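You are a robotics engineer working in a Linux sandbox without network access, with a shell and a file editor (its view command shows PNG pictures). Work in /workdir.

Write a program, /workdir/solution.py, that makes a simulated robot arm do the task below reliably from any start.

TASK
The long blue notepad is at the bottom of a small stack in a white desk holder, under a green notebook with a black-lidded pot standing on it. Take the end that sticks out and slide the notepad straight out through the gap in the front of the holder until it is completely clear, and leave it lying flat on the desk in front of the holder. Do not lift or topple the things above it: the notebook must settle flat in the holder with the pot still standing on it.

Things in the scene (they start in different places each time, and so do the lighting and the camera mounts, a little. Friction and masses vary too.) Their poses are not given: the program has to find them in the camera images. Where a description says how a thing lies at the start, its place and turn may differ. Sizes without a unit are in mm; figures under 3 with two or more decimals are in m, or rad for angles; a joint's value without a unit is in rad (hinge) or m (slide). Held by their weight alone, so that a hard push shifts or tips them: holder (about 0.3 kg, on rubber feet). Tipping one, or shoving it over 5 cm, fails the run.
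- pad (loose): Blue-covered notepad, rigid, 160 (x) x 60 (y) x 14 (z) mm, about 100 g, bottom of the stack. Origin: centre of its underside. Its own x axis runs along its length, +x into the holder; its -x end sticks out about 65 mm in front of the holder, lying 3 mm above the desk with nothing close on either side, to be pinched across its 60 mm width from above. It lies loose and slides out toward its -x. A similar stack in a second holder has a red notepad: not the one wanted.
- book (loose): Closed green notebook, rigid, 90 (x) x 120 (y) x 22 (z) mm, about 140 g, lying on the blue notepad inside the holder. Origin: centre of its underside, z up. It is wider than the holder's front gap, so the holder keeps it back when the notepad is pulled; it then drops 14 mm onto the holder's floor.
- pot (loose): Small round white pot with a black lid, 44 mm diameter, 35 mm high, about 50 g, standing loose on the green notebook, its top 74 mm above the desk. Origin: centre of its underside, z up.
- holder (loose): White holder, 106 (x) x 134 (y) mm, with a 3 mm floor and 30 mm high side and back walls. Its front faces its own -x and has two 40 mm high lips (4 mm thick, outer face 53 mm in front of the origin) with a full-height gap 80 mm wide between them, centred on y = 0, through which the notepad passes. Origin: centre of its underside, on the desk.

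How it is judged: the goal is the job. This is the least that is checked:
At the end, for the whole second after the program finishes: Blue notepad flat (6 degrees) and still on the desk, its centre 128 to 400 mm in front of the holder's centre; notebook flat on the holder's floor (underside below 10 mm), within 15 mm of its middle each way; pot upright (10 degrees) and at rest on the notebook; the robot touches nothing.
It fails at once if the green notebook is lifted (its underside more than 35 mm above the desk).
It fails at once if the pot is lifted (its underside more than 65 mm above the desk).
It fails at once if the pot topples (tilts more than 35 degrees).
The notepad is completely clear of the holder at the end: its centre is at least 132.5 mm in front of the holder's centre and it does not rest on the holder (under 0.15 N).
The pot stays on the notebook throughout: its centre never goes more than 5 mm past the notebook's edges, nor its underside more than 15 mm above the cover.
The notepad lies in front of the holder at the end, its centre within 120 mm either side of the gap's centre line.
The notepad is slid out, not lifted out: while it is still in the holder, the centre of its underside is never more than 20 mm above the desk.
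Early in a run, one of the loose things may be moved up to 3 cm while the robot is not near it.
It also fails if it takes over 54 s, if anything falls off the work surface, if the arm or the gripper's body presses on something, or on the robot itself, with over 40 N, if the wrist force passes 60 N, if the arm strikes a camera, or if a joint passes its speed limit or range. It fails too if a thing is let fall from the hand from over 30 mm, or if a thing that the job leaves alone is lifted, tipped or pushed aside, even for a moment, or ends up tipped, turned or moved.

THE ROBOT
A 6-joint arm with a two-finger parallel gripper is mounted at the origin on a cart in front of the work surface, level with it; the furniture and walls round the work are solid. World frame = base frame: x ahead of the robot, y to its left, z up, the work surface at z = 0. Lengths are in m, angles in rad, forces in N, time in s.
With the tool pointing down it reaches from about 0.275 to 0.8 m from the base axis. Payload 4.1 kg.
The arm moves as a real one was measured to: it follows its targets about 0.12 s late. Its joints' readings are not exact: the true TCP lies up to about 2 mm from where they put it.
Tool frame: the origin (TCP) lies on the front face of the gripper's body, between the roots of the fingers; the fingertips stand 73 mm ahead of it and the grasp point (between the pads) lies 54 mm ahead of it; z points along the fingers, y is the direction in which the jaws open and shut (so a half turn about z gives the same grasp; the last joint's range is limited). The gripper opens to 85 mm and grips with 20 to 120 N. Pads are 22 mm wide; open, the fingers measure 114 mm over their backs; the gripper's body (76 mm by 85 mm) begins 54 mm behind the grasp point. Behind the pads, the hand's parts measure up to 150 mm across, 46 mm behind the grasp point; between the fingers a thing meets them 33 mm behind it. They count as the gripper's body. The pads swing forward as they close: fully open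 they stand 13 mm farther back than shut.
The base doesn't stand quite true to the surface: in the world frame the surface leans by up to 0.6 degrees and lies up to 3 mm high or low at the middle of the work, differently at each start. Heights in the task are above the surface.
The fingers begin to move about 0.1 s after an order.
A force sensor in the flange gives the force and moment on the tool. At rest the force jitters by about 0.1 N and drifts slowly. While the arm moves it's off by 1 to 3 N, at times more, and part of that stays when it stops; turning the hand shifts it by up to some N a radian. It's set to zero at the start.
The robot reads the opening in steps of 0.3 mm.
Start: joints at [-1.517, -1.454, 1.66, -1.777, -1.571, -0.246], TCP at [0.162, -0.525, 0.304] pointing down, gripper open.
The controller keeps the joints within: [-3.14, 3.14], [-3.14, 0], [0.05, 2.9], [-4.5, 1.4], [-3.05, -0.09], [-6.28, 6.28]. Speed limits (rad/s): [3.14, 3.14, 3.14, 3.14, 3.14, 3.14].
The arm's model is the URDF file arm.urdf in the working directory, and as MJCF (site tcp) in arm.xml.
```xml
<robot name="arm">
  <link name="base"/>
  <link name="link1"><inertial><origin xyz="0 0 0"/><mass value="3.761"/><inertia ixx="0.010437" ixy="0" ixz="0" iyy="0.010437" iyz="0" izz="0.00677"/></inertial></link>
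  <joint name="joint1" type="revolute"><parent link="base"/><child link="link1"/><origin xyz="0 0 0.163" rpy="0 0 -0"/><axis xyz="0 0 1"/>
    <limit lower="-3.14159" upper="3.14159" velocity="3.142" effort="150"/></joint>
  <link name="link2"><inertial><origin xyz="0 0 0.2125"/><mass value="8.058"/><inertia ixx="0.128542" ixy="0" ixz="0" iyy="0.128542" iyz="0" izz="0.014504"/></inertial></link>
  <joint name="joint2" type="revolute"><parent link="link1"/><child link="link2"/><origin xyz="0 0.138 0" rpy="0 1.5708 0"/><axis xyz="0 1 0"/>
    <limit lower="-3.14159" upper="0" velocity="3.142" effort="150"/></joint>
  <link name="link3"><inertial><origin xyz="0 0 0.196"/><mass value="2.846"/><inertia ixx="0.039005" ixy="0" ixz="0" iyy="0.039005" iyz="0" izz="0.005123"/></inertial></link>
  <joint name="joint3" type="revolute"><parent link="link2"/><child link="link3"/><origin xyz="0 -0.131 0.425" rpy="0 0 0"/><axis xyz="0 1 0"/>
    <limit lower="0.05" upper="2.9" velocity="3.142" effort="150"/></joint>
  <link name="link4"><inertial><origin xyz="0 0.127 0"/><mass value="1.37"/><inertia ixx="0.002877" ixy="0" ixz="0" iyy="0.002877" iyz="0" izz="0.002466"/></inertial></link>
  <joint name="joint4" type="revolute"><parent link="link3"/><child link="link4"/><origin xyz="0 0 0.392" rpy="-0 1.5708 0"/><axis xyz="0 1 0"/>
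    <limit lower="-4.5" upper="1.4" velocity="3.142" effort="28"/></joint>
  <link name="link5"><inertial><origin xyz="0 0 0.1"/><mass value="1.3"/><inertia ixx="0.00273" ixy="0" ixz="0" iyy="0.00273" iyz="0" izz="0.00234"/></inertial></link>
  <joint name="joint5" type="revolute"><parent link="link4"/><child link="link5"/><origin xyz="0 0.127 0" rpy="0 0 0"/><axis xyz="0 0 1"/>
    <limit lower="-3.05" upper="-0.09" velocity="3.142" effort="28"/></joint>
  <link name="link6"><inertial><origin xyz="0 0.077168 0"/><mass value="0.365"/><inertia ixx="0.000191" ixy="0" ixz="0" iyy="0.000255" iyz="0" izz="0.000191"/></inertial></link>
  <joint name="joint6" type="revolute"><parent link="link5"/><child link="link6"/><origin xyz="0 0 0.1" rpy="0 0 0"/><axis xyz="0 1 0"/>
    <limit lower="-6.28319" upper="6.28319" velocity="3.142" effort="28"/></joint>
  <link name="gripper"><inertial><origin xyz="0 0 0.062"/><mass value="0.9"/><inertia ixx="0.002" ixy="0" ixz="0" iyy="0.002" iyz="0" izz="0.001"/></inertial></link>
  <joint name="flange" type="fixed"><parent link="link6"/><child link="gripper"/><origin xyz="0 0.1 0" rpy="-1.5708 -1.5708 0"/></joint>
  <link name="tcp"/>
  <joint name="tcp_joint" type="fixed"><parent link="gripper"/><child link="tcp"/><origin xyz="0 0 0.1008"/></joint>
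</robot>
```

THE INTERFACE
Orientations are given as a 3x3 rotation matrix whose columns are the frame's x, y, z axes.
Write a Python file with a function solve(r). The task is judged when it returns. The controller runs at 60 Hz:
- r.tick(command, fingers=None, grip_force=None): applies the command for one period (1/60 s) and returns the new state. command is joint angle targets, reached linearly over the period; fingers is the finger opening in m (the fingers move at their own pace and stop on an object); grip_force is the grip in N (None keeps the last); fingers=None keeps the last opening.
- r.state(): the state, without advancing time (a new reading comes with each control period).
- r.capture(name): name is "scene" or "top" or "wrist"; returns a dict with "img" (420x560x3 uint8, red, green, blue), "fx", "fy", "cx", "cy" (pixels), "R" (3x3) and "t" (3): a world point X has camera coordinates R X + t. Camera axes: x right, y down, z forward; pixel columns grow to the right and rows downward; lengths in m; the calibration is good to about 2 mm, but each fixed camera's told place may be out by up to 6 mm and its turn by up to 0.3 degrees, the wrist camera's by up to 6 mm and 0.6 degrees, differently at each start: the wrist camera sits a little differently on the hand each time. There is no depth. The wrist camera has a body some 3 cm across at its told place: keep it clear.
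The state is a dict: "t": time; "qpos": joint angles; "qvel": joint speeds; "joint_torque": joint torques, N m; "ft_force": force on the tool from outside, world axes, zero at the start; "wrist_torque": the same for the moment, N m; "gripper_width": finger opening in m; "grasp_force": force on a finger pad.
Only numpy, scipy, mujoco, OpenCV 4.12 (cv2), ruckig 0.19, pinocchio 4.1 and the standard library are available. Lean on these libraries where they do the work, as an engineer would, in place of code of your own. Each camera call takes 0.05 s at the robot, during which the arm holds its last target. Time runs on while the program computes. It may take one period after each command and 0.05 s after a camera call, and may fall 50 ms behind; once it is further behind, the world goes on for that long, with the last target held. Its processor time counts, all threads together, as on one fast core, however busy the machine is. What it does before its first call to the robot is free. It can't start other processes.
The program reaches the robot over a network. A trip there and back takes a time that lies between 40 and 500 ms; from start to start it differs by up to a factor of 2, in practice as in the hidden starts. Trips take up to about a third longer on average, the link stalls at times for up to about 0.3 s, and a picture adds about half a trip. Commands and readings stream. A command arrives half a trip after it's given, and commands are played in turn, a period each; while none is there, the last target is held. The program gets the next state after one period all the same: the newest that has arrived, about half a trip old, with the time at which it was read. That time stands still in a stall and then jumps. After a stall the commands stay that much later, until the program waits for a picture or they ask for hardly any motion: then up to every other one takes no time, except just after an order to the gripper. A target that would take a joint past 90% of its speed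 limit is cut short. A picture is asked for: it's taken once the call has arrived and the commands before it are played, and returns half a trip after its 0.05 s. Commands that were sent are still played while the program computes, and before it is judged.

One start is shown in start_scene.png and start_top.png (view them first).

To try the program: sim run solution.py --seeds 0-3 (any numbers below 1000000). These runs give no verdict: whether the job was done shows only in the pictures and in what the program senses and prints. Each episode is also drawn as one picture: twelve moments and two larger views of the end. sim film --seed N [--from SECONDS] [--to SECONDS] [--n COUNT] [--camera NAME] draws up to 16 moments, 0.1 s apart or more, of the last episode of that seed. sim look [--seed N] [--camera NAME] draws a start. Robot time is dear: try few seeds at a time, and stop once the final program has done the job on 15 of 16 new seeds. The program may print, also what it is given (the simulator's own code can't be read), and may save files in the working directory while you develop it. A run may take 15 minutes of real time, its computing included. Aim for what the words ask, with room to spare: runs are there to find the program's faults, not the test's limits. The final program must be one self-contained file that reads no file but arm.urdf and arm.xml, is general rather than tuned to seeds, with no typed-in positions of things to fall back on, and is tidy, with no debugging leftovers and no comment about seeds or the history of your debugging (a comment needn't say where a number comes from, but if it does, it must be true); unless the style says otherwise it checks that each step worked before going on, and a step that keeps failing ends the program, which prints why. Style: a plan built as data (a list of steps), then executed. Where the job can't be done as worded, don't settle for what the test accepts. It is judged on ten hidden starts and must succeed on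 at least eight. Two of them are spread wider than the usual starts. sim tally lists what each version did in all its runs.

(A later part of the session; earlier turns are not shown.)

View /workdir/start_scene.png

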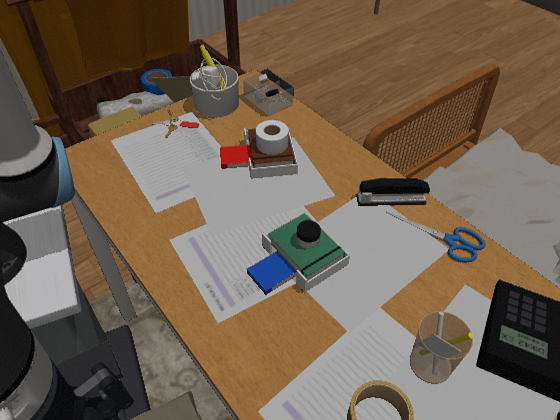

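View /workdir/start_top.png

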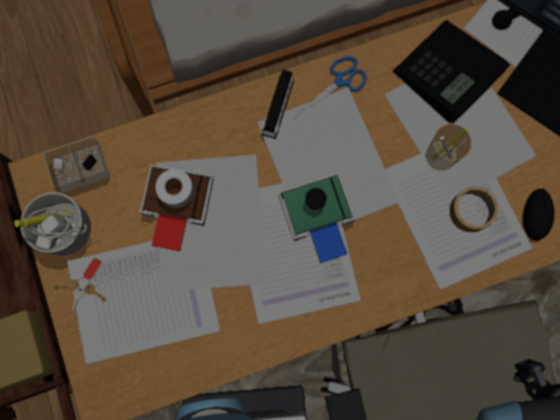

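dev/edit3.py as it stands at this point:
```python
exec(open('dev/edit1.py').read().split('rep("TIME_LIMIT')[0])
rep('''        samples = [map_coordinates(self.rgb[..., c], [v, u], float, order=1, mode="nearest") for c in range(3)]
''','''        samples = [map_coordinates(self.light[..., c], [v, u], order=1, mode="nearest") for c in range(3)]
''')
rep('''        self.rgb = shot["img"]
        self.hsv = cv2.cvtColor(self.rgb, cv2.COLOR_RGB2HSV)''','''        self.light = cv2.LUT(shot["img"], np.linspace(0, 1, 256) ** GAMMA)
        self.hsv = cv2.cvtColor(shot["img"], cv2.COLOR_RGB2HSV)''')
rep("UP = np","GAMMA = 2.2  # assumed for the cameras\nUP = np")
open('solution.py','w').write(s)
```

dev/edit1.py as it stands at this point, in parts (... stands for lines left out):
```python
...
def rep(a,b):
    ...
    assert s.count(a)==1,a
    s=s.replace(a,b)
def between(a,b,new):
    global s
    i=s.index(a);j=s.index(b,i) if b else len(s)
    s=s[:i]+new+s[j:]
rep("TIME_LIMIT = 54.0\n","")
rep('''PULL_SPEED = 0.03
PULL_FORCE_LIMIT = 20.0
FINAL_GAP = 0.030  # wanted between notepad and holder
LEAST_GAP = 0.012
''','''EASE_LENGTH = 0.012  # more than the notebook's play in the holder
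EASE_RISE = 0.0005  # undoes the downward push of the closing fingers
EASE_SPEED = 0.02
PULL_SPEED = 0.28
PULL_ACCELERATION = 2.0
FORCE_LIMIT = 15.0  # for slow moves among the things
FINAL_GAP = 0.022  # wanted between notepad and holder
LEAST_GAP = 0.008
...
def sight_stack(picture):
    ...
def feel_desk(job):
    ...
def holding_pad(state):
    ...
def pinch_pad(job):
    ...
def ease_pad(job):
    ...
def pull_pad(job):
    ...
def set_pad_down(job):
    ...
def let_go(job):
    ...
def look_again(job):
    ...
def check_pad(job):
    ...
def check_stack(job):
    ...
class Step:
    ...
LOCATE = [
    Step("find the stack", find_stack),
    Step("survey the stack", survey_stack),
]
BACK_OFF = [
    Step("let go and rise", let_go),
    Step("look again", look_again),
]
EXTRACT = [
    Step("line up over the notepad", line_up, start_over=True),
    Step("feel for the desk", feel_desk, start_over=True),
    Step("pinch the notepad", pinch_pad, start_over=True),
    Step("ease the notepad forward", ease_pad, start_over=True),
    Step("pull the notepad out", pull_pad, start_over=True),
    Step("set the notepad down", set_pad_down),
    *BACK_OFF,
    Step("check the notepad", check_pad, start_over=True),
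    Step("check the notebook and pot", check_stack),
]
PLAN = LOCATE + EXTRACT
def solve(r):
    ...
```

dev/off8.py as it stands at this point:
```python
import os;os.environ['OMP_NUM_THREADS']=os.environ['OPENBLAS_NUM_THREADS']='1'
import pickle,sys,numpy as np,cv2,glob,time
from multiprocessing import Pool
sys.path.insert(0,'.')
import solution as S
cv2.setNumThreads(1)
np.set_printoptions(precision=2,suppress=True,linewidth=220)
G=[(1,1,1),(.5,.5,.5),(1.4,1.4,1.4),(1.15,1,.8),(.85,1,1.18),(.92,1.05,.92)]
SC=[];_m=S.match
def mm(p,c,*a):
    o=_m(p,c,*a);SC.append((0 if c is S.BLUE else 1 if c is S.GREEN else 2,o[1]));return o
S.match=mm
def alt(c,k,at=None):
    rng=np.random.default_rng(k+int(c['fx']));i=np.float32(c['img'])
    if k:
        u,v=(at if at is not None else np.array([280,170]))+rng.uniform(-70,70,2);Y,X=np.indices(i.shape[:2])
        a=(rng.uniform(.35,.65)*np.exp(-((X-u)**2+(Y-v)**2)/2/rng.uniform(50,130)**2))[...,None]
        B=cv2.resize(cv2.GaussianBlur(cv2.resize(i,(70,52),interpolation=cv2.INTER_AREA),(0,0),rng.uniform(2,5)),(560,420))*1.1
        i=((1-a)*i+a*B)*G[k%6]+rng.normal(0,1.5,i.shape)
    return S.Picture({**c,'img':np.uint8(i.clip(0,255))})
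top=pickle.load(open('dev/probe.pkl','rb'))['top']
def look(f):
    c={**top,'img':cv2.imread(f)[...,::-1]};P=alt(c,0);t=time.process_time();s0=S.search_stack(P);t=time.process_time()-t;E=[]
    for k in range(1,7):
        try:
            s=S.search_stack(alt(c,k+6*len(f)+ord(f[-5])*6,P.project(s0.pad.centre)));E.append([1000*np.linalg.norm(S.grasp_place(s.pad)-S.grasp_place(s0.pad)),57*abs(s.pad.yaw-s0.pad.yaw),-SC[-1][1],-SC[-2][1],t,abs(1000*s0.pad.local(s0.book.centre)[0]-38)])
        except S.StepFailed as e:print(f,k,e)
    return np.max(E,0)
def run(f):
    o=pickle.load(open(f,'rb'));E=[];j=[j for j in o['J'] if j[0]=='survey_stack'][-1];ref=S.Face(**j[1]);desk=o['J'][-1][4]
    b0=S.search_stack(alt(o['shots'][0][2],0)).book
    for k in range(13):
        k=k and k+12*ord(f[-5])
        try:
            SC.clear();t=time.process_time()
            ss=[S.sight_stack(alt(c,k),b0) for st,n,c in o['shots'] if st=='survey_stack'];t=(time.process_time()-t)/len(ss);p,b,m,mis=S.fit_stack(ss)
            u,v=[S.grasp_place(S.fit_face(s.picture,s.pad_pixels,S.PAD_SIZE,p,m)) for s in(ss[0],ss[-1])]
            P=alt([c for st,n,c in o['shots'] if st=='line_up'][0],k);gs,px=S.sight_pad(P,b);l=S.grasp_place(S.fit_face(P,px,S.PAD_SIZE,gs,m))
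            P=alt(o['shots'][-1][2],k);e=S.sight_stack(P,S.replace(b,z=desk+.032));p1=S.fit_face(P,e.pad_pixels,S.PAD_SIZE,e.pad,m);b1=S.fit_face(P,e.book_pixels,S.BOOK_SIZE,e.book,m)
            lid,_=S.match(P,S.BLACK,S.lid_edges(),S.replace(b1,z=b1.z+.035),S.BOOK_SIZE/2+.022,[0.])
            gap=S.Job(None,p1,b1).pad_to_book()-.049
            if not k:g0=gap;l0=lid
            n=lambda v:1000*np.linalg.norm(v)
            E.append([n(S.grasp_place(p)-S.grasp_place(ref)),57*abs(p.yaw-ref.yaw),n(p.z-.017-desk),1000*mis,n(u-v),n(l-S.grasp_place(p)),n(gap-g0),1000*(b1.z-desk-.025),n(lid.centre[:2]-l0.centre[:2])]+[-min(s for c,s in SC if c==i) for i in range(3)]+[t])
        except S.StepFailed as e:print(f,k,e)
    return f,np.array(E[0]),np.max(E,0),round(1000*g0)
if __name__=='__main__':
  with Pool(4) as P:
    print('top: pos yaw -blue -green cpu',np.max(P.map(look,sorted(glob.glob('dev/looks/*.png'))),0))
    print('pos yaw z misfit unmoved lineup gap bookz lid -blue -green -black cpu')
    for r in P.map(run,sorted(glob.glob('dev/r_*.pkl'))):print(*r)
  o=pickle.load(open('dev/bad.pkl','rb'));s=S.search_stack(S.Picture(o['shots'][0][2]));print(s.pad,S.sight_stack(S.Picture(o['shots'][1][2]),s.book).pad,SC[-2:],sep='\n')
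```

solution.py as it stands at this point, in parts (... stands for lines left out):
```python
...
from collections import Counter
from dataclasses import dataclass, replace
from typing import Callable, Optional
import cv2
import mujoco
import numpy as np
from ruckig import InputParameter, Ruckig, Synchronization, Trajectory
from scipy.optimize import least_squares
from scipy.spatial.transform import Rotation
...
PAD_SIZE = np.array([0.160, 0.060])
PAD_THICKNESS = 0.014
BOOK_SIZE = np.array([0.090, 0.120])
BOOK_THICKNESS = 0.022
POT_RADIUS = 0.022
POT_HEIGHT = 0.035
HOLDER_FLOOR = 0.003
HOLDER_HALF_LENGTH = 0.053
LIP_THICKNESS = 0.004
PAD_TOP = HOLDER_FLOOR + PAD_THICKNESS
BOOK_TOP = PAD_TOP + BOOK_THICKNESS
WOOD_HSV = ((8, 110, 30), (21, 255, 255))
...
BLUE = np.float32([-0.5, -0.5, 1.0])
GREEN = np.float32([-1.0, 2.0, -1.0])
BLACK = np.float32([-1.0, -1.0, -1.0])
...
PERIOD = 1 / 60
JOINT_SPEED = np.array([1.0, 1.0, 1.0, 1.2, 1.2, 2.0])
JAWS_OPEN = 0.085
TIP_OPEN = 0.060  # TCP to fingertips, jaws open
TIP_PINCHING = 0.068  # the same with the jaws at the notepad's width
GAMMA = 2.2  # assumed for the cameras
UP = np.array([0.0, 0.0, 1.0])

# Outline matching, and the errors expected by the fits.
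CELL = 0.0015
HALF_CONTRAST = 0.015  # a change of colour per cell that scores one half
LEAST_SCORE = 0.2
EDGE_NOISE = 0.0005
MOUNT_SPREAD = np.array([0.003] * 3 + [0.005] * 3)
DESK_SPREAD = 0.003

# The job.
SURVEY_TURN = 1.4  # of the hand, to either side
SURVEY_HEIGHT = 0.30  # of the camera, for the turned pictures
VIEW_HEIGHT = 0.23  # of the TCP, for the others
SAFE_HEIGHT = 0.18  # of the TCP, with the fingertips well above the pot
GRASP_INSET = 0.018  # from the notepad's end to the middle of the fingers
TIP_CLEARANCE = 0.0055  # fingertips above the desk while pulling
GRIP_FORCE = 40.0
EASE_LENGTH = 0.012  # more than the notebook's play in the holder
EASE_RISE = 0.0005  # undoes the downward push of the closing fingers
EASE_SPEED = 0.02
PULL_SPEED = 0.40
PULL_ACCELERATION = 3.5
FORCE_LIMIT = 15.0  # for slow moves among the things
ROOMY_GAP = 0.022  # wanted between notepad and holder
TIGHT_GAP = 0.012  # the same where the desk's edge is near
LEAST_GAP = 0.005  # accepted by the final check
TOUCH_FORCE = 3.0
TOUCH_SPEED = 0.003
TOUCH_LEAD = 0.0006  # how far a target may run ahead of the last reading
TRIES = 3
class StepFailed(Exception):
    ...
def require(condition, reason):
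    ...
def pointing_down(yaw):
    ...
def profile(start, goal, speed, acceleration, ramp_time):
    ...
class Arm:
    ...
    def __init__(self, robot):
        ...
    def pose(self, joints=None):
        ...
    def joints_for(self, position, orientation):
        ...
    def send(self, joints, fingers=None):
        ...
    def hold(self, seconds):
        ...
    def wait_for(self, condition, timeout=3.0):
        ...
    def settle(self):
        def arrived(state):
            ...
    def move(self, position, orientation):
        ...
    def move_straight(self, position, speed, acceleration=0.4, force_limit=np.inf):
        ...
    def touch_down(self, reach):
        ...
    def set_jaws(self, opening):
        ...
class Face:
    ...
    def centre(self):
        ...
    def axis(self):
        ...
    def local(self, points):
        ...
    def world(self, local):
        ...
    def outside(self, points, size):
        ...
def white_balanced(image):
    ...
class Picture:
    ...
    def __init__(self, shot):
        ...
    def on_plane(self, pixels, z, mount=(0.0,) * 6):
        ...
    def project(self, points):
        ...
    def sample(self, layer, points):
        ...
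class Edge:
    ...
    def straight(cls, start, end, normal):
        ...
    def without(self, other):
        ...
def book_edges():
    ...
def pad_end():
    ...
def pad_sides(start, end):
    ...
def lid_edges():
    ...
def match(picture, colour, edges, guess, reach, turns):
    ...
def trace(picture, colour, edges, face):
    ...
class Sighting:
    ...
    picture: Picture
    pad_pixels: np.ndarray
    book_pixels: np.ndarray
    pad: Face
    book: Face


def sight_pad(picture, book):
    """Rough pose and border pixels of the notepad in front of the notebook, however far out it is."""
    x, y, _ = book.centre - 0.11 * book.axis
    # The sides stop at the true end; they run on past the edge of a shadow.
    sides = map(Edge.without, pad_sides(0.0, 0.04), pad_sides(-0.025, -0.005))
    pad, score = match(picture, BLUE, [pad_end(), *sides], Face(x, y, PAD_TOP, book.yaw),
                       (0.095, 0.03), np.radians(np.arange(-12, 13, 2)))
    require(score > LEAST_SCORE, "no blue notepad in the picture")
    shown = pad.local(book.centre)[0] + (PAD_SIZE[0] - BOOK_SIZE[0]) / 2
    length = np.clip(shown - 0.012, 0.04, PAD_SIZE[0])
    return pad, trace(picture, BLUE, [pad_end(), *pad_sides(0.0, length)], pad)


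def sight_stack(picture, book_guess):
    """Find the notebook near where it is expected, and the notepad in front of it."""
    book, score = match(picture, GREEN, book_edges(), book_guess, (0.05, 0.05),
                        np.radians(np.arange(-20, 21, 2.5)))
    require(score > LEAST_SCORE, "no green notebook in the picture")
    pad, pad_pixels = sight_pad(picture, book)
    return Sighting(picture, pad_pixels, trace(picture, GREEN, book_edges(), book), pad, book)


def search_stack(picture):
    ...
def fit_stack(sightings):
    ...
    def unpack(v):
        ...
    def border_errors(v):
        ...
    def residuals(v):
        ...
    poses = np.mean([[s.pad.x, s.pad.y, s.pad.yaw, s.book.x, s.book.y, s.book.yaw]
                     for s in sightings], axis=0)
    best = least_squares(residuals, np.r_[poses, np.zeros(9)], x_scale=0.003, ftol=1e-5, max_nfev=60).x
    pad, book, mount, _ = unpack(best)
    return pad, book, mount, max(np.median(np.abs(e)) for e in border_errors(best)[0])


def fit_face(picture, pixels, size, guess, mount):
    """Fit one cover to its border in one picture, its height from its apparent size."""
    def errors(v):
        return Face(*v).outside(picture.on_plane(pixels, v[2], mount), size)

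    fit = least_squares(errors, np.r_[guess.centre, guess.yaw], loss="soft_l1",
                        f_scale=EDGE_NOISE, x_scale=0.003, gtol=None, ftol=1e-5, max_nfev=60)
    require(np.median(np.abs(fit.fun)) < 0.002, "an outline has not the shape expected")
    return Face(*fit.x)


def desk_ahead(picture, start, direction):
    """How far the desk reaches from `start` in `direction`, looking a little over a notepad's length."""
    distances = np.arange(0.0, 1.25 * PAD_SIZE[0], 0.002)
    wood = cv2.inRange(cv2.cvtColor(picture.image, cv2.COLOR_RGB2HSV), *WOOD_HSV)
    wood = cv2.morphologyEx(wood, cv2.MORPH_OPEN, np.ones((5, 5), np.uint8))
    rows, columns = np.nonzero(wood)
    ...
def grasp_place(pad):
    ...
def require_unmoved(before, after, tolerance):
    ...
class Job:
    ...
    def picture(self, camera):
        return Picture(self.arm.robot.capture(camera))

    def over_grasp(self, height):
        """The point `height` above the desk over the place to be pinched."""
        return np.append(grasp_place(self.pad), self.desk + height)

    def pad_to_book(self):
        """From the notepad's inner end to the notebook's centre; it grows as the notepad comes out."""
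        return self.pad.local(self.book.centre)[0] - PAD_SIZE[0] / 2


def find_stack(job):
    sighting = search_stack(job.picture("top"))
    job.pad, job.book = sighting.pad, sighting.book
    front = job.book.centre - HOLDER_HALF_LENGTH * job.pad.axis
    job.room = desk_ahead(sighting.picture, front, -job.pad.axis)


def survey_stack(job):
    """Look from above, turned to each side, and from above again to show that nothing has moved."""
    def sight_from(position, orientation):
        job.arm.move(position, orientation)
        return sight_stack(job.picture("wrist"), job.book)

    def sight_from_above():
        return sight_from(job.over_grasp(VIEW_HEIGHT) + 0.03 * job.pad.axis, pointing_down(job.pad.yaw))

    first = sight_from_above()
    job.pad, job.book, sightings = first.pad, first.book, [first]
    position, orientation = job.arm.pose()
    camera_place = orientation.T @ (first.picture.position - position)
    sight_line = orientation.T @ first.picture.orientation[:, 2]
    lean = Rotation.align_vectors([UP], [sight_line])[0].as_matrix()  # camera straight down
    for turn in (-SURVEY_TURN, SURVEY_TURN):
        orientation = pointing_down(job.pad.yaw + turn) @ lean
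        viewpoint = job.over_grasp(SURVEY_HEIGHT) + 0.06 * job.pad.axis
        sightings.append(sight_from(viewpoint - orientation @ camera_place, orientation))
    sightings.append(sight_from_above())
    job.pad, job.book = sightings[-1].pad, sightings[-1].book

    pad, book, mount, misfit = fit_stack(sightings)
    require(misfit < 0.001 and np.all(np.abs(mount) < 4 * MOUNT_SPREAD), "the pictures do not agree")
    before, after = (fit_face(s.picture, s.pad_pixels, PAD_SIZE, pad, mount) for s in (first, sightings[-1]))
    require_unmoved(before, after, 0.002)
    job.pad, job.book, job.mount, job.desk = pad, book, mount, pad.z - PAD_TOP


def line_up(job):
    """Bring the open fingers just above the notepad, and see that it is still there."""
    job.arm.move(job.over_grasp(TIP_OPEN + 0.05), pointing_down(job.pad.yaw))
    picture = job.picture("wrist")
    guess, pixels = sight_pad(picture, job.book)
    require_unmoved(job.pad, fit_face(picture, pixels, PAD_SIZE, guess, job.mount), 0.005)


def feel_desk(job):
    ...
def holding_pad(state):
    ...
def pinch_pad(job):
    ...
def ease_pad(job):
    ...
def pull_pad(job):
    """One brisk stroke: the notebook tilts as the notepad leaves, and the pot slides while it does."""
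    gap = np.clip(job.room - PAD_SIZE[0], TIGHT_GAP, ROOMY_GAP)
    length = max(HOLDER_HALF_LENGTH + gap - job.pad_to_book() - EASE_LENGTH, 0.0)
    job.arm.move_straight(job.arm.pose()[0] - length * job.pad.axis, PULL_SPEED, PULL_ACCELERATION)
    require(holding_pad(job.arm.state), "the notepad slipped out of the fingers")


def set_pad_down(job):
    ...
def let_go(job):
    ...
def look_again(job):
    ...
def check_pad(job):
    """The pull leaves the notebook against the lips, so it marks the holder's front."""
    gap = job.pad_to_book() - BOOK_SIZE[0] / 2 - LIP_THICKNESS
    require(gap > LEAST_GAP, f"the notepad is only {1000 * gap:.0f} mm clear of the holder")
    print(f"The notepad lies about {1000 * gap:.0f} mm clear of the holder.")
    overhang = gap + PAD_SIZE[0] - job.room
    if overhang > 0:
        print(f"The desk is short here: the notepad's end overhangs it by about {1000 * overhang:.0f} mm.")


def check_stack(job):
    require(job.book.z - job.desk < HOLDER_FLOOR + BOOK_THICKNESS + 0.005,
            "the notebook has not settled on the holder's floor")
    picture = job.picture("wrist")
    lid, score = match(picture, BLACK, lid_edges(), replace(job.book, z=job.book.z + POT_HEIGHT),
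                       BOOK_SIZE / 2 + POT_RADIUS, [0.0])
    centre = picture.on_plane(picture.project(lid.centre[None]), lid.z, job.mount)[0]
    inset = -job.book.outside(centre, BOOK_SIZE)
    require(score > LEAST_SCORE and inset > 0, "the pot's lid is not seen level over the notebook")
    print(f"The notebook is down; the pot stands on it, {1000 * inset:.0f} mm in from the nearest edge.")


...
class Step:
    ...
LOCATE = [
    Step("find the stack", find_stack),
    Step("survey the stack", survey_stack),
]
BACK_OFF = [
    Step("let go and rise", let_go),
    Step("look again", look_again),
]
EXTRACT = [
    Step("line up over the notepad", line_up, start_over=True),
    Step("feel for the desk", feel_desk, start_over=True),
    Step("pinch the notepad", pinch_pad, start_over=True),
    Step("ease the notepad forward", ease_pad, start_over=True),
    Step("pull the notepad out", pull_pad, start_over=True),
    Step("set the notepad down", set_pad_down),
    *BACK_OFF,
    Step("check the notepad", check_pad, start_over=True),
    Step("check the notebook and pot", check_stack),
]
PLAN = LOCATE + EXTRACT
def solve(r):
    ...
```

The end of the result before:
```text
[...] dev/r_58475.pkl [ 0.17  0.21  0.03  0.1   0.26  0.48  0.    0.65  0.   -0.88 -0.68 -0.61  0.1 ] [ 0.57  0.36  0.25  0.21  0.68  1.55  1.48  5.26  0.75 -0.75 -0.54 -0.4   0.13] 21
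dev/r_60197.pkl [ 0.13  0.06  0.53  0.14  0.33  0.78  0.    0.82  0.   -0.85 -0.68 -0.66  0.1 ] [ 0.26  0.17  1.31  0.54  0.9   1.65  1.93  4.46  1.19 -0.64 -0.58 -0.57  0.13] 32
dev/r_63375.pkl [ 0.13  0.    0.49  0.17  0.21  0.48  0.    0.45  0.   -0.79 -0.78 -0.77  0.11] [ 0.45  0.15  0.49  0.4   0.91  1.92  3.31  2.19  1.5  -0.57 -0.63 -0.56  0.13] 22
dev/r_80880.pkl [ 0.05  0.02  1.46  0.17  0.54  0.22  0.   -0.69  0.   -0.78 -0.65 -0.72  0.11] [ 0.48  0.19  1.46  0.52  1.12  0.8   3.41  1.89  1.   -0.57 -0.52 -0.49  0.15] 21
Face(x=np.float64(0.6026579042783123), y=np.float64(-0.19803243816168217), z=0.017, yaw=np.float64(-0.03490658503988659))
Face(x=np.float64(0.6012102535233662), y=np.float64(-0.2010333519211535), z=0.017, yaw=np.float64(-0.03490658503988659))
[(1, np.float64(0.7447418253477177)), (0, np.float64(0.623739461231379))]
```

```bash
cd /workdir; cat > dev/edit10.py <<'E'
exec(open('dev/edit1.py').read().split('rep("TIME_LIMIT')[0])
rep('''def sight_pad(picture, book):
    """Rough pose and border pixels of the notepad in front of the notebook, however far out it is."""
    x, y, _ = book.centre - 0.11 * book.axis
''','''def sight_pad(picture, book, spacing=None):
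    """Rough pose and border pixels of the notepad in front of the notebook.

    `spacing` is the distance expected between their centres; without it, the
    search runs from pushed right in to well clear of the holder.
    """
    spacing, slack = (0.11, 0.09) if spacing is None else (spacing, 0.035)
    x, y, _ = book.centre - spacing * book.axis
''')
rep("(0.095, 0.03)","(slack, 0.03)")
rep("def sight_stack(picture, book_guess):","def sight_stack(picture, book_guess, spacing=None):")
rep("= sight_pad(picture, book)","= sight_pad(picture, book, spacing)")
rep('sight_stack(job.picture("wrist"), job.book)','sight_stack(job.picture("wrist"), job.book, job.spacing())')
rep("sight_pad(picture, job.book)","sight_pad(picture, job.book, job.spacing())")
between("    def pad_to_book","\n\ndef find_stack",'''    def spacing(self):
        """From the notepad's centre to the notebook's, along the notepad."""
        return self.pad.local(self.book.centre)[0]
''')
rep("HOLDER_HALF_LENGTH + gap - job.pad_to_book()","HOLDER_HALF_LENGTH + gap + PAD_SIZE[0] / 2 - job.spacing()")
rep("job.pad_to_book() - BOOK_SIZE[0] / 2","job.spacing() - (PAD_SIZE[0] + BOOK_SIZE[0]) / 2")
rep("misfit < 0.001 ","misfit < 0.0015 ")
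rep("after, 0.002)","after, 0.0025)")
rep("BOOK_THICKNESS + 0.005","BOOK_THICKNESS + 0.006")
rep("LEAST_SCORE = 0.2","LEAST_SCORE = 0.25")
open('solution.py','w').write(s)
t=open('dev/off8.py').read()
t=t.replace("alt(c,k),b0)","alt(c,k),b0,.038)").replace("sight_pad(P,b)","sight_pad(P,b,.038)").replace("pad_to_book()-.049","spacing()-.129")
t=t.replace("if not k:g0=gap;l0=lid","""if not k:
                g0=gap;l0=lid;c=o['shots'][-1][2];M=np.zeros((420,560),np.uint8);cv2.circle(M,P.project(lid.centre).astype(int),34,1,-1)
                print('no lid score %.2f'%_m(S.Picture({**c,'img':cv2.inpaint(c['img'],M,3,0)}),S.BLACK,S.lid_edges(),S.replace(b1,z=b1.z+.035),S.BOOK_SIZE/2+.022,[0.])[1])""")
open('dev/off8.py','w').write(t)
E
python dev/edit10.py; python dev/off8.py; python -m pyflakes solution.py 2>&1 | head; sim run solution.py --seeds 2000; cat solution.py dev/fault.py > dev/flt.py; sim run dev/flt.py --seeds 5-6
```

```text
no lid score 0.19
no lid score 0.19
no lid score 0.40
no lid score 0.23
no lid score 0.20
no lid score 0.24
no lid score 0.22
no lid score 0.24
no lid score 0.21
top: pos yaw -blue -green cpu [ 1.88  3.98 -0.54 -0.43  0.42  6.07]
pos yaw z misfit unmoved lineup gap bookz lid -blue -green -black cpu
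dev/r_34915.pkl [ 0.1   0.04  1.15  0.22  0.22  0.52  0.   -1.04  0.   -0.8  -0.77 -0.69  0.1 ] [ 0.58  0.24  1.15  0.42  0.68 82.46  0.87  0.44  1.48 -0.62 -0.63 -0.47  0.13] 20
dev/r_37457.pkl [ 0.02  0.02  1.54  0.16  0.21  0.38  0.   -0.34  0.   -0.84 -0.79 -0.78  0.1 ] [ 0.2   0.1   1.77  0.32  0.67  0.61  1.62  0.71  1.85 -0.7  -0.68 -0.61  0.13] 20
dev/r_44212.pkl [ 0.19  0.01  0.52  0.19  0.46  0.53  0.    1.74  0.   -0.74 -0.75 -0.73  0.11] [ 0.77  0.19  2.44  0.62  1.75  2.49  8.16  4.97  1.39 -0.54 -0.63 -0.4   0.14] 22
dev/r_45008.pkl [ 0.07  0.09  0.62  0.2   0.28  0.55  0.    0.38  0.   -0.83 -0.76 -0.72  0.11] [ 0.44  0.14  0.62  0.26  0.77  1.64  0.89  4.35  1.33 -0.72 -0.61 -0.46  0.13] 22
dev/r_58024.pkl [ 0.8   0.06  0.95  0.26  0.45  0.83  0.   -1.22  0.   -0.77 -0.79 -0.74  0.08] [ 0.92  0.19  1.34  0.84  0.86  2.33  5.23  1.99  1.77 -0.59 -0.67 -0.52  0.13] 20
dev/r_58475.pkl [ 0.17  0.21  0.04  0.1   0.28  0.49  0.    0.64  0.   -0.88 -0.68 -0.61  0.08] [ 0.54  0.31  0.19  0.24  0.68  1.42  1.48  5.26  0.75 -0.75 -0.54 -0.4   0.12] 21
dev/r_60197.pkl [ 0.14  0.05  0.54  0.14  0.34  0.79  0.    0.81  0.   -0.85 -0.68 -0.66  0.08] [ 0.28  0.22  1.4   0.6   1.07  1.46  1.96  4.3   1.15 -0.64 -0.58 -0.57  0.13] 32
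dev/r_63375.pkl [ 0.13  0.01  0.5   0.17  0.21  0.49  0.    0.44  0.   -0.79 -0.78 -0.77  0.09] [ 0.42  0.14  0.5   0.42  0.6   2.11  2.33  2.17  1.51 -0.57 -0.63 -0.56  0.13] 22
dev/r_80880.pkl [ 0.06  0.02  1.46  0.17  0.54  0.21  0.   -0.68  0.   -0.78 -0.65 -0.72  0.11] [ 0.49  0.26  1.46  0.55  1.12  0.8   3.43  1.88  0.96 -0.57 -0.52 -0.49  0.13] 21
Face(x=np.float64(0.6026579042783123), y=np.float64(-0.19803243816168217), z=0.017, yaw=np.float64(-0.03490658503988659))
Face(x=np.float64(0.6012102535233662), y=np.float64(-0.2010333519211535), z=0.017, yaw=np.float64(-0.03490658503988659))
[(1, np.float64(0.7447418253477177)), (0, np.float64(0.623739461231379))]
seed 2000: ran (33.6 s, 0.28 s of it while the program computed)
  peaks (forces smoothed over 0.04 s; joint_speed as a share of its limit): {'wrist_N': 11.37, 'joint_speed': 0.63}
  printed:
    The notepad lies about 20 mm clear of the holder.
    The notebook is down; the pot stands on it, 41 mm in from the nearest edge.
seed 2000 drawn, picture: /workdir/pics/film_38_2000.png
1 run
seed 5: ran (37.71 s, 0.34 s of it while the program computed)
  peaks (forces smoothed over 0.04 s; joint_speed as a share of its limit): {'wrist_N': 16.06, 'joint_speed': 0.63}
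  printed:
    Step 'line up over the notepad' failed (try 1 of 3): the notepad lies 30 mm from where it was.
    The notepad lies about 20 mm clear of the holder.
    The notebook is down; the pot stands on it, 36 mm in from the nearest edge.
seed 6: ran (39.19 s, 0.39 s of it while the program computed)
  peaks (forces smoothed over 0.04 s; joint_speed as a share of its limit): {'wrist_N': 15.93, 'joint_speed': 0.63}
  printed:
    Step 'pull the notepad out' failed (try 1 of 3): INJECTED slip half way.
    The notepad lies about 27 mm clear of the holder.
    The notebook is down; the pot stands on it, 16 mm in from the nearest edge.
seed 5 drawn, picture: /workdir/pics/film_40_5.png
seed 6 drawn, picture: /workdir/pics/film_40_6.png
2 run
```

```bash
cd /workdir; cat > dev/off9.py <<'E'
exec(open('dev/off8.py').read().split("if __name__")[0])
f='dev/r_34915.pkl';ff=S.fit_face
def g(*a):
    o=ff(*a)
    if abs(o.z-a[3].z)>.018:print('guess',a[3].centre*1000,'fit',o.centre*1000)
    return o
S.fit_face=g;print(run(f)[2])
E
python dev/off9.py
cat > dev/edit11.py <<'E'
exec(open('dev/edit1.py').read().split('rep("TIME_LIMIT')[0])
between("def fit_face","    require(np.median(np.abs(fit.fun))",'''def fit_face(picture, pixels, size, guess, mount):
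    """Fit one cover to its border in one picture, its height from its apparent size."""
    start = np.r_[guess.centre, guess.yaw]
    leeway = np.array([0.06, 0.06, 0.025, 0.4])

    def errors(change):
        face = Face(*(start + change))
        return face.outside(picture.on_plane(pixels, face.z, mount), size)

    fit = least_squares(errors, np.zeros(4), bounds=(-leeway, leeway), loss="soft_l1",
                        f_scale=EDGE_NOISE, x_scale=0.003, gtol=None, ftol=1e-5, max_nfev=60)
''')
rep("return Face(*fit.x)","return Face(*(start + fit.x))")
rep("LEAST_SCORE = 0.25","LEAST_SCORE = 0.3")
open('solution.py','w').write(s)
E
python dev/edit11.py; python dev/off8.py | grep -v 'no lid'; sed -n '1,75p;/-- vision/,$p' solution.py
```

```text
no lid score 0.19
guess [ 495.76 -201.95   17.  ] fit [ 567.98 -161.94  178.7 ]
guess [ 495.75 -201.89   17.  ] fit [ 568.17 -162.11  178.55]
[ 0.58  0.24  1.15  0.42  0.68 82.46  0.87  0.44  1.48 -0.62 -0.63 -0.47  0.12]
top: pos yaw -blue -green cpu [ 1.88  3.98 -0.54 -0.43  0.43  6.07]
pos yaw z misfit unmoved lineup gap bookz lid -blue -green -black cpu
dev/r_34915.pkl [ 0.1   0.04  1.15  0.22  0.22  0.52  0.   -1.04  0.   -0.8  -0.77 -0.69  0.08] [ 0.58  0.24  1.15  0.42  0.68  2.37  0.87  0.44  1.48 -0.62 -0.63 -0.47  0.12] 20
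dev/r_37457.pkl [ 0.02  0.02  1.54  0.16  0.21  0.38  0.   -0.34  0.   -0.84 -0.79 -0.78  0.08] [ 0.2   0.1   1.77  0.32  0.67  0.61  1.62  0.71  1.85 -0.7  -0.68 -0.61  0.12] 20
dev/r_44212.pkl [ 0.19  0.01  0.52  0.19  0.46  0.53  0.    1.74  0.   -0.74 -0.75 -0.73  0.08] [ 0.77  0.19  2.44  0.62  1.75  2.49  8.16  4.97  1.39 -0.54 -0.63 -0.4   0.11] 22
dev/r_45008.pkl [ 0.07  0.09  0.62  0.2   0.28  0.55  0.    0.38  0.   -0.83 -0.76 -0.72  0.08] [ 0.44  0.14  0.62  0.26  0.77  1.64  0.89  4.35  1.33 -0.72 -0.61 -0.46  0.12] 22
dev/r_58024.pkl [ 0.8   0.06  0.95  0.26  0.45  0.83  0.   -1.23  0.   -0.77 -0.79 -0.74  0.08] [ 0.92  0.19  1.34  0.84  0.86  2.33  5.22  1.99  1.76 -0.59 -0.67 -0.52  0.13] 20
dev/r_58475.pkl [ 0.17  0.21  0.04  0.1   0.28  0.49  0.    0.64  0.   -0.88 -0.68 -0.61  0.07] [ 0.54  0.31  0.19  0.24  0.68  1.42  1.48  5.26  0.75 -0.75 -0.54 -0.4   0.11] 21
dev/r_60197.pkl [ 0.14  0.05  0.54  0.14  0.34  0.79  0.    0.81  0.   -0.85 -0.68 -0.66  0.08] [ 0.28  0.22  1.4   0.6   1.07  1.46  1.96  4.3   1.15 -0.64 -0.58 -0.57  0.12] 32
dev/r_63375.pkl [ 0.13  0.01  0.5   0.17  0.21  0.49  0.    0.44  0.   -0.79 -0.78 -0.77  0.07] [ 0.42  0.14  0.5   0.42  0.6   2.11  2.33  2.17  1.51 -0.57 -0.63 -0.56  0.12] 22
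dev/r_80880.pkl [ 0.06  0.02  1.46  0.17  0.54  0.21  0.   -0.68  0.   -0.78 -0.65 -0.72  0.08] [ 0.49  0.26  1.46  0.55  1.12  0.8   3.43  1.88  0.96 -0.57 -0.52 -0.49  0.12] 21
Face(x=np.float64(0.6026579042783123), y=np.float64(-0.19803243816168217), z=0.017, yaw=np.float64(-0.03490658503988659))
Face(x=np.float64(0.6012102535233662), y=np.float64(-0.2010333519211535), z=0.017, yaw=np.float64(-0.03490658503988659))
[(1, np.float64(0.7447418253477177)), (0, np.float64(0.623739461231379))]
"""Slide the blue notepad out from under the notebook and leave it on the desk.

The top camera finds the stack. Wrist pictures from several sides give the poses
of notepad and notebook together with the error of the wrist camera's mount. The
fingertips feel for the desk, pinch the notepad, draw it out along its own axis
and set it down by touch. PLAN, at the end of the file, lists the steps.
Units: m, rad, N, s.
"""
from collections import Counter
from dataclasses import dataclass, replace
from typing import Callable, Optional

import cv2
import mujoco
import numpy as np
from ruckig import InputParameter, Ruckig, Synchronization, Trajectory
from scipy.optimize import least_squares
from scipy.spatial.transform import Rotation

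# The things.
PAD_SIZE = np.array([0.160, 0.060])
PAD_THICKNESS = 0.014
BOOK_SIZE = np.array([0.090, 0.120])
BOOK_THICKNESS = 0.022
POT_RADIUS = 0.022
POT_HEIGHT = 0.035
HOLDER_FLOOR = 0.003
HOLDER_HALF_LENGTH = 0.053
LIP_THICKNESS = 0.004
PAD_TOP = HOLDER_FLOOR + PAD_THICKNESS
BOOK_TOP = PAD_TOP + BOOK_THICKNESS
WOOD_HSV = ((8, 110, 30), (21, 255, 255))
# Each colour as a mix of the red, green and blue channels.
BLUE = np.float32([-0.5, -0.5, 1.0])
GREEN = np.float32([-1.0, 2.0, -1.0])
BLACK = np.float32([-1.0, -1.0, -1.0])

# The robot.
PERIOD = 1 / 60
JOINT_SPEED = np.array([1.0, 1.0, 1.0, 1.2, 1.2, 2.0])
JAWS_OPEN = 0.085
TIP_OPEN = 0.060  # TCP to fingertips, jaws open
TIP_PINCHING = 0.068  # the same with the jaws at the notepad's width
GAMMA = 2.2  # assumed for the cameras
UP = np.array([0.0, 0.0, 1.0])

# Outline matching, and the errors expected by the fits.
CELL = 0.0015
HALF_CONTRAST = 0.015  # a change of colour per cell that scores one half
LEAST_SCORE = 0.3
EDGE_NOISE = 0.0005
MOUNT_SPREAD = np.array([0.003] * 3 + [0.005] * 3)
DESK_SPREAD = 0.003

# The job.
SURVEY_TURN = 1.4  # of the hand, to either side
SURVEY_HEIGHT = 0.30  # of the camera, for the turned pictures
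VIEW_HEIGHT = 0.23  # of the TCP, for the others
SAFE_HEIGHT = 0.18  # of the TCP, with the fingertips well above the pot
GRASP_INSET = 0.018  # from the notepad's end to the middle of the fingers
TIP_CLEARANCE = 0.0055  # fingertips above the desk while pulling
GRIP_FORCE = 40.0
EASE_LENGTH = 0.012  # more than the notebook's play in the holder
EASE_RISE = 0.0005  # undoes the downward push of the closing fingers
EASE_SPEED = 0.02
PULL_SPEED = 0.40
PULL_ACCELERATION = 3.5
FORCE_LIMIT = 15.0  # for slow moves among the things
ROOMY_GAP = 0.022  # wanted between notepad and holder
TIGHT_GAP = 0.012  # the same where the desk's edge is near
LEAST_GAP = 0.005  # accepted by the final check
TOUCH_FORCE = 3.0
TOUCH_SPEED = 0.003
TOUCH_LEAD = 0.0006  # how far a target may run ahead of the last reading
TRIES = 3
# ---------------------------------------------------------------- vision

@dataclass(frozen=True)
class Face:
    """Pose of a level rectangular cover: its centre and the heading of its x axis."""
    x: float
    y: float
    z: float
    yaw: float

    @property
    def centre(self):
        return np.array([self.x, self.y, self.z])

    @property
    def axis(self):
        return np.array([np.cos(self.yaw), np.sin(self.yaw), 0.0])

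    def local(self, points):
        """World points as (x, y) in the face's frame."""
        c, s = np.cos(self.yaw), np.sin(self.yaw)
        return (points - self.centre)[..., :2] @ np.array([[c, -s], [s, c]])

    def world(self, local):
        """The inverse of `local`."""
        return self.centre + local @ np.array([self.axis, np.cross(UP, self.axis)])

    def outside(self, points, size):
        """How far each point lies outside the face's border (negative inside)."""
        return (np.abs(self.local(points)) - size / 2).max(axis=-1)


def white_balanced(image):
    """Take out the light's tint, judged from the whitest pixels."""
    whiteness = image.min(axis=2)
    white = image[whiteness >= np.quantile(whiteness, 0.99)].mean(axis=0)
    return np.uint8(image * (white.min() / white).clip(0.6) + 0.5)


class Picture:
    """A camera image with its told calibration."""

    def __init__(self, shot):
        self.image = white_balanced(shot["img"])
        self.light = cv2.LUT(self.image, np.linspace(0, 1, 256, dtype=np.float32) ** GAMMA)
        # Each channel's share of the brightness, which shadows hardly change.
        self.shares = np.float32(self.image / (self.image.sum(axis=2, keepdims=True) + 30))
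        self.focal = np.array([shot["fx"], shot["fy"]])
        self.principal = np.array([shot["cx"], shot["cy"]])
        self.orientation = np.array(shot["R"]).T
        self.position = -self.orientation @ shot["t"]

    def on_plane(self, pixels, z, mount=(0.0,) * 6):
        """World points at height `z`; `mount` is the camera's shift and turn in its own axes."""
        origin = self.position + self.orientation @ mount[:3]
        orientation = self.orientation @ Rotation.from_rotvec(mount[3:]).as_matrix()
        rays = np.c_[(pixels - self.principal) / self.focal, np.ones(len(pixels))] @ orientation.T
        return origin + rays * ((z - origin[2]) / rays[:, 2:])

    def project(self, points):
        seen = (points - self.position) @ self.orientation
        return self.principal + self.focal * seen[..., :2] / seen[..., 2:]

    def sample(self, layer, points):
        """An image layer's values at a 2-D array of world points."""
        return cv2.remap(layer, np.float32(self.project(points)), None, cv2.INTER_LINEAR,
                         borderMode=cv2.BORDER_REPLICATE)


@dataclass(frozen=True)
class Edge:
    """Points on a stretch of a face's border, in its frame, with outward normals and weights."""
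    points: np.ndarray
    normals: np.ndarray
    weights: np.ndarray

    @classmethod
    def straight(cls, start, end, normal):
        count = round(np.linalg.norm(np.subtract(end, start)) / 0.0025)
        points = np.linspace(start, end, count + 2)[1:-1]
        return cls(points, np.tile(normal, (count, 1)), np.full(count, 1 / count))

    def without(self, other):
        """This edge, scoring less where `other` shows too."""
        return Edge(np.r_[self.points, other.points], np.r_[self.normals, other.normals],
                    np.r_[self.weights, -0.7 * other.weights])


def book_edges():
    x, y = BOOK_SIZE / 2
    return ([Edge.straight((s * x, -y), (s * x, y), (s, 0)) for s in (-1, 1)]
            + [Edge.straight((-x, s * y), (x, s * y), (0, s)) for s in (-1, 1)])


def pad_end():
    x, y = PAD_SIZE / 2
    return Edge.straight((-x, -y), (-x, y), (-1, 0))


def pad_sides(start, end):
    """The notepad's sides between two distances from its outer end."""
    x, y = PAD_SIZE / 2
    return [Edge.straight((start - x, s * y), (end - x, s * y), (0, s)) for s in (-1, 1)]


def lid_edges():
    angles = np.linspace(0, 2 * np.pi, 48, endpoint=False)
    normals = np.c_[np.cos(angles), np.sin(angles)]
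    return [Edge(POT_RADIUS * normals, normals, np.full(len(angles), 1 / len(angles)))]


def match(picture, colour, edges, guess, reach, turns):
    """Search within `reach` of a guess for where the colour fades across all the edges.

    Edges survive the shadows and lens haze that would defeat a colour threshold.
    Returns the best pose and its score, from 0 to 1.
    """
    reach = np.ceil(np.divide(reach, CELL)).astype(int)
    cells = [np.rint(edge.points / CELL).astype(int) for edge in edges]
    low, high = np.vstack(cells).min(axis=0), np.vstack(cells).max(axis=0)
    grid = CELL * (np.moveaxis(np.indices(high - low + 2 * reach + 1), 0, -1) + low - reach)
    layer = picture.shares @ colour
    found = []
    for turn in turns:
        face = replace(guess, yaw=guess.yaw + turn)
        slope = np.array(np.gradient(cv2.GaussianBlur(picture.sample(layer, face.world(grid)), (0, 0), 1)))
        fade = -slope / (np.hypot(*slope) + HALF_CONTRAST)
        shifted = np.lib.stride_tricks.sliding_window_view(fade, 2 * reach + 1, axis=(1, 2))
        scores = [np.tensordot(edge.normals.T * edge.weights, shifted[:, i, j], 2)
                  for edge, (i, j) in zip(edges, ((c - low).T for c in cells))]
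        score = np.prod(np.clip(scores, 0, None), axis=0)
        x, y, _ = face.world(CELL * (np.unravel_index(score.argmax(), score.shape) - reach))
        found.append((replace(face, x=x, y=y), score.max() ** (1 / len(edges))))
    return max(found, key=lambda pose_and_score: pose_and_score[1])


def trace(picture, colour, edges, face):
    """The pixels near a face's edges at which the colour fades fastest; hidden parts are left out."""
    points = np.vstack([edge.points for edge in edges])
    normals = np.vstack([edge.normals for edge in edges])
    offsets = np.linspace(-0.0045, 0.0045, 23)
    across = face.world(points[:, None] + offsets[:, None] * normals[:, None])
    fade = -np.gradient(picture.sample(picture.light, across) @ colour, axis=1)
    weights = (fade - 0.3 * fade.max(axis=1, keepdims=True)).clip(1e-9)
    points = points + normals * (weights @ offsets / weights.sum(axis=1))[:, None]
    inner, outer = (picture.sample(picture.shares, across[:, [0, -1]]) @ colour).T
    return picture.project(face.world(points[inner - outer > 0.3 * np.median(inner - outer)]))


@dataclass(frozen=True)
class Sighting:
    """The notepad's and notebook's borders in one picture, with their rough poses."""
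    picture: Picture
    pad_pixels: np.ndarray
    book_pixels: np.ndarray
    pad: Face
    book: Face


def sight_pad(picture, book, spacing=None):
    """Rough pose and border pixels of the notepad in front of the notebook.

    `spacing` is the distance expected between their centres; without it, the
    search runs from pushed right in to well clear of the holder.
    """
    spacing, slack = (0.11, 0.09) if spacing is None else (spacing, 0.035)
    x, y, _ = book.centre - spacing * book.axis
    # The sides stop at the true end; they run on past the edge of a shadow.
    sides = map(Edge.without, pad_sides(0.0, 0.04), pad_sides(-0.025, -0.005))
    pad, score = match(picture, BLUE, [pad_end(), *sides], Face(x, y, PAD_TOP, book.yaw),
                       (slack, 0.03), np.radians(np.arange(-12, 13, 2)))
    require(score > LEAST_SCORE, "no blue notepad in the picture")
    shown = pad.local(book.centre)[0] + (PAD_SIZE[0] - BOOK_SIZE[0]) / 2
    length = np.clip(shown - 0.012, 0.04, PAD_SIZE[0])
    return pad, trace(picture, BLUE, [pad_end(), *pad_sides(0.0, length)], pad)


def sight_stack(picture, book_guess, spacing=None):
    """Find the notebook near where it is expected, and the notepad in front of it."""
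    book, score = match(picture, GREEN, book_edges(), book_guess, (0.05, 0.05),
                        np.radians(np.arange(-20, 21, 2.5)))
    require(score > LEAST_SCORE, "no green notebook in the picture")
    pad, pad_pixels = sight_pad(picture, book, spacing)
    return Sighting(picture, pad_pixels, trace(picture, GREEN, book_edges(), book), pad, book)


def search_stack(picture):
    """Try the greenest spots of a picture for the notebook; its front is the side nearer the robot."""
    size = round(BOOK_SIZE[0] * picture.focal[0] / picture.position[2])
    green = picture.shares @ GREEN
    spots = cv2.blur(green, (size, size)) - cv2.blur(green, (2 * size, 2 * size))
    found = []
    for _ in range(4):
        spot = cv2.minMaxLoc(spots)[3]
        cv2.circle(spots, spot, size, float(spots.min()), cv2.FILLED)
        x, y, z = picture.on_plane(np.array([spot]), BOOK_TOP)[0]
        found.append(match(picture, GREEN, book_edges(), Face(x, y, z, 0.0), (0.04, 0.04),
                           np.radians(np.arange(-90, 90, 6))))
    return sight_stack(picture, max(found, key=lambda pose_and_score: pose_and_score[1])[0])


def fit_stack(sightings):
    """Fit both covers and the wrist camera's mount error to several sightings at once.

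    Returns the notepad, the notebook, the mount error and the worst picture's misfit.
    """
    def unpack(v):
        return (Face(v[0], v[1], v[6] + PAD_TOP, v[2]), Face(v[3], v[4], v[6] + BOOK_TOP, v[5]),
                v[7:13], v[13:])

    def border_errors(v):
        pad, book, mount, bleed = unpack(v)
        return ([pad.outside(s.picture.on_plane(s.pad_pixels, pad.z, mount), PAD_SIZE) - bleed[0]
                 for s in sightings],
                [book.outside(s.picture.on_plane(s.book_pixels, book.z, mount), BOOK_SIZE) - bleed[1]
                 for s in sightings])

    def residuals(v):
        pad_errors, book_errors = border_errors(v)
        errors = np.concatenate(pad_errors + book_errors) / EDGE_NOISE
        # Cauchy loss, on the borders only; their pixels err together, so they weigh less.
        robust = 0.3 * np.sign(errors) * np.sqrt(np.log1p(errors ** 2))
        return np.r_[robust, v[6] / DESK_SPREAD, v[7:13] / MOUNT_SPREAD, v[13:] / EDGE_NOISE]

    poses = np.mean([[s.pad.x, s.pad.y, s.pad.yaw, s.book.x, s.book.y, s.book.yaw]
                     for s in sightings], axis=0)
    best = least_squares(residuals, np.r_[poses, np.zeros(9)], x_scale=0.003, ftol=1e-5, max_nfev=60).x
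    pad, book, mount, _ = unpack(best)
    return pad, book, mount, max(np.median(np.abs(e)) for e in border_errors(best)[0])


def fit_face(picture, pixels, size, guess, mount):
    """Fit one cover to its border in one picture, its height from its apparent size."""
    start = np.r_[guess.centre, guess.yaw]
    leeway = np.array([0.06, 0.06, 0.025, 0.4])

    def errors(change):
        face = Face(*(start + change))
        return face.outside(picture.on_plane(pixels, face.z, mount), size)

    fit = least_squares(errors, np.zeros(4), bounds=(-leeway, leeway), loss="soft_l1",
                        f_scale=EDGE_NOISE, x_scale=0.003, gtol=None, ftol=1e-5, max_nfev=60)
    require(np.median(np.abs(fit.fun)) < 0.002, "an outline has not the shape expected")
    return Face(*(start + fit.x))


def desk_ahead(picture, start, direction):
    """How far the desk reaches from `start` in `direction`, looking a little over a notepad's length."""
    distances = np.arange(0.0, 1.25 * PAD_SIZE[0], 0.002)
    wood = cv2.inRange(cv2.cvtColor(picture.image, cv2.COLOR_RGB2HSV), *WOOD_HSV)
    wood = cv2.morphologyEx(wood, cv2.MORPH_OPEN, np.ones((5, 5), np.uint8))
    rows, columns = np.nonzero(wood)
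    points = (picture.on_plane(np.c_[columns, rows], 0.0) - start)[:, :2]
    nearby = points[np.linalg.norm(points, axis=1) < 2 * distances[-1]]
    # The hull bridges the papers and things that hide the wood.
    desk = cv2.convexHull(np.float32(np.vstack([nearby, [0.0, 0.0]])))
    return max((d for d in distances if cv2.pointPolygonTest(desk, d * direction[:2], False) >= 0), default=0.0)


# ---------------------------------------------------------------- steps

def grasp_place(pad):
    return (pad.centre - pad.axis * (PAD_SIZE[0] / 2 - GRASP_INSET))[:2]


def require_unmoved(before, after, tolerance):
    shift = np.linalg.norm(grasp_place(after) - grasp_place(before))
    require(shift < tolerance, f"the notepad lies {1000 * shift:.0f} mm from where it was")


@dataclass
class Job:
    """The arm and what is known so far. Each step raises StepFailed unless it worked."""
    arm: Arm
    pad: Optional[Face] = None
    book: Optional[Face] = None
    mount: Optional[np.ndarray] = None
    desk: float = 0.0
    desk_felt: bool = False
    room: float = 0.0  # from the holder's front to the desk's edge

    def picture(self, camera):
        return Picture(self.arm.robot.capture(camera))

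    def over_grasp(self, height):
        """The point `height` above the desk over the place to be pinched."""
        return np.append(grasp_place(self.pad), self.desk + height)

    def spacing(self):
        """From the notepad's centre to the notebook's, along the notepad."""
        return self.pad.local(self.book.centre)[0]


def find_stack(job):
    sighting = search_stack(job.picture("top"))
    job.pad, job.book = sighting.pad, sighting.book
    front = job.book.centre - HOLDER_HALF_LENGTH * job.pad.axis
    job.room = desk_ahead(sighting.picture, front, -job.pad.axis)


def survey_stack(job):
    """Look from above, turned to each side, and from above again to show that nothing has moved."""
    def sight_from(position, orientation):
        job.arm.move(position, orientation)
        return sight_stack(job.picture("wrist"), job.book, job.spacing())

    def sight_from_above():
        return sight_from(job.over_grasp(VIEW_HEIGHT) + 0.03 * job.pad.axis, pointing_down(job.pad.yaw))

    first = sight_from_above()
    job.pad, job.book, sightings = first.pad, first.book, [first]
    position, orientation = job.arm.pose()
    camera_place = orientation.T @ (first.picture.position - position)
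    sight_line = orientation.T @ first.picture.orientation[:, 2]
    lean = Rotation.align_vectors([UP], [sight_line])[0].as_matrix()  # camera straight down
    for turn in (-SURVEY_TURN, SURVEY_TURN):
        orientation = pointing_down(job.pad.yaw + turn) @ lean
        viewpoint = job.over_grasp(SURVEY_HEIGHT) + 0.06 * job.pad.axis
        sightings.append(sight_from(viewpoint - orientation @ camera_place, orientation))
    sightings.append(sight_from_above())
    job.pad, job.book = sightings[-1].pad, sightings[-1].book

    pad, book, mount, misfit = fit_stack(sightings)
    require(misfit < 0.0015 and np.all(np.abs(mount) < 4 * MOUNT_SPREAD), "the pictures do not agree")
    before, after = (fit_face(s.picture, s.pad_pixels, PAD_SIZE, pad, mount) for s in (first, sightings[-1]))
    require_unmoved(before, after, 0.0025)
    job.pad, job.book, job.mount, job.desk = pad, book, mount, pad.z - PAD_TOP


def line_up(job):
    """Bring the open fingers just above the notepad, and see that it is still there."""
    job.arm.move(job.over_grasp(TIP_OPEN + 0.05), pointing_down(job.pad.yaw))
    picture = job.picture("wrist")
    guess, pixels = sight_pad(picture, job.book, job.spacing())
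    require_unmoved(job.pad, fit_face(picture, pixels, PAD_SIZE, guess, job.mount), 0.005)


def feel_desk(job):
    """Touch the desk with the open fingers, one on each side of the notepad."""
    if not job.desk_felt:
        job.arm.move_straight(job.over_grasp(TIP_OPEN + 0.006), 0.05, force_limit=FORCE_LIMIT)
        job.desk = job.arm.touch_down(0.015) - TIP_OPEN
        job.desk_felt = True


def holding_pad(state):
    return abs(state["gripper_width"] - PAD_SIZE[1]) < 0.004 and state["grasp_force"] > GRIP_FORCE / 4


def pinch_pad(job):
    job.arm.move_straight(job.over_grasp(TIP_PINCHING + TIP_CLEARANCE), 0.05)
    job.arm.set_jaws(PAD_SIZE[1] - 0.010)
    require(job.arm.wait_for(holding_pad), "the fingers did not close on the notepad")
    job.arm.hold(0.2)


def ease_pad(job):
    """Start slowly: this shows that the notepad slides, and brings the notebook gently to the lips."""
    goal = job.arm.pose()[0] - EASE_LENGTH * job.pad.axis + EASE_RISE * UP
    job.arm.move_straight(goal, EASE_SPEED, force_limit=FORCE_LIMIT)
    require(holding_pad(job.arm.state), "the notepad slipped out of the fingers")


def pull_pad(job):
    """One brisk stroke: the notebook tilts as the notepad leaves, and the pot slides while it does."""
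    gap = np.clip(job.room - PAD_SIZE[0], TIGHT_GAP, ROOMY_GAP)
    length = max(HOLDER_HALF_LENGTH + gap + PAD_SIZE[0] / 2 - job.spacing() - EASE_LENGTH, 0.0)
    job.arm.move_straight(job.arm.pose()[0] - length * job.pad.axis, PULL_SPEED, PULL_ACCELERATION)
    require(holding_pad(job.arm.state), "the notepad slipped out of the fingers")


def set_pad_down(job):
    job.arm.touch_down(TIP_CLEARANCE + 0.004)


def let_go(job):
    opening = PAD_SIZE[1] + 0.016
    job.arm.set_jaws(opening)
    require(job.arm.wait_for(lambda state: state["gripper_width"] > opening - 0.002),
            "the fingers did not open")
    position = job.arm.pose()[0]
    position[2] = max(position[2], job.desk + SAFE_HEIGHT)
    job.arm.move_straight(position, 0.15)
    job.arm.set_jaws(JAWS_OPEN)


def look_again(job):
    """Find notepad and notebook anew from above, however far the notepad has come out."""
    x, y, _ = job.book.centre - 0.10 * job.pad.axis
    job.arm.move(np.array([x, y, job.desk + VIEW_HEIGHT + 0.04]), pointing_down(job.pad.yaw))
    half_down = replace(job.book, z=job.desk + BOOK_TOP - PAD_THICKNESS / 2)
    seen = sight_stack(job.picture("wrist"), half_down)
    job.pad = fit_face(seen.picture, seen.pad_pixels, PAD_SIZE, seen.pad, job.mount)
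    job.book = fit_face(seen.picture, seen.book_pixels, BOOK_SIZE, seen.book, job.mount)


def check_pad(job):
    """The pull leaves the notebook against the lips, so it marks the holder's front."""
    gap = job.spacing() - (PAD_SIZE[0] + BOOK_SIZE[0]) / 2 - LIP_THICKNESS
    require(gap > LEAST_GAP, f"the notepad is only {1000 * gap:.0f} mm clear of the holder")
    print(f"The notepad lies about {1000 * gap:.0f} mm clear of the holder.")
    overhang = gap + PAD_SIZE[0] - job.room
    if overhang > 0:
        print(f"The desk is short here: the notepad's end overhangs it by about {1000 * overhang:.0f} mm.")


def check_stack(job):
    require(job.book.z - job.desk < HOLDER_FLOOR + BOOK_THICKNESS + 0.006,
            "the notebook has not settled on the holder's floor")
    picture = job.picture("wrist")
    lid, score = match(picture, BLACK, lid_edges(), replace(job.book, z=job.book.z + POT_HEIGHT),
                       BOOK_SIZE / 2 + POT_RADIUS, [0.0])
    centre = picture.on_plane(picture.project(lid.centre[None]), lid.z, job.mount)[0]
    inset = -job.book.outside(centre, BOOK_SIZE)
    require(score > LEAST_SCORE and inset > 0, "the pot's lid is not seen level over the notebook")
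    print(f"The notebook is down; the pot stands on it, {1000 * inset:.0f} mm in from the nearest edge.")


# ---------------------------------------------------------------- plan

@dataclass(frozen=True)
class Step:
    name: str
    action: Callable[[Job], None]
    start_over: bool = False  # on failure, back off and redo EXTRACT, not just this step


LOCATE = [
    Step("find the stack", find_stack),
    Step("survey the stack", survey_stack),
]
BACK_OFF = [
    Step("let go and rise", let_go),
    Step("look again", look_again),
]
EXTRACT = [
    Step("line up over the notepad", line_up, start_over=True),
    Step("feel for the desk", feel_desk, start_over=True),
    Step("pinch the notepad", pinch_pad, start_over=True),
    Step("ease the notepad forward", ease_pad, start_over=True),
    Step("pull the notepad out", pull_pad, start_over=True),
    Step("set the notepad down", set_pad_down),
    *BACK_OFF,
    Step("check the notepad", check_pad, start_over=True),
    Step("check the notebook and pot", check_stack),
]
PLAN = LOCATE + EXTRACT


def solve(r):
    cv2.setNumThreads(1)
    job = Job(Arm(r))
    steps, failures = list(PLAN), Counter()
    while steps:
        step = steps.pop(0)
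        try:
            step.action(job)
        except StepFailed as reason:
            failures[step] += 1
            print(f"Step '{step.name}' failed (try {failures[step]} of {TRIES}): {reason}.")
            if failures[step] == TRIES:
                print("Giving up.")
                job.arm.set_jaws(JAWS_OPEN)
                return
            steps = BACK_OFF + EXTRACT if step.start_over else [step] + steps
```

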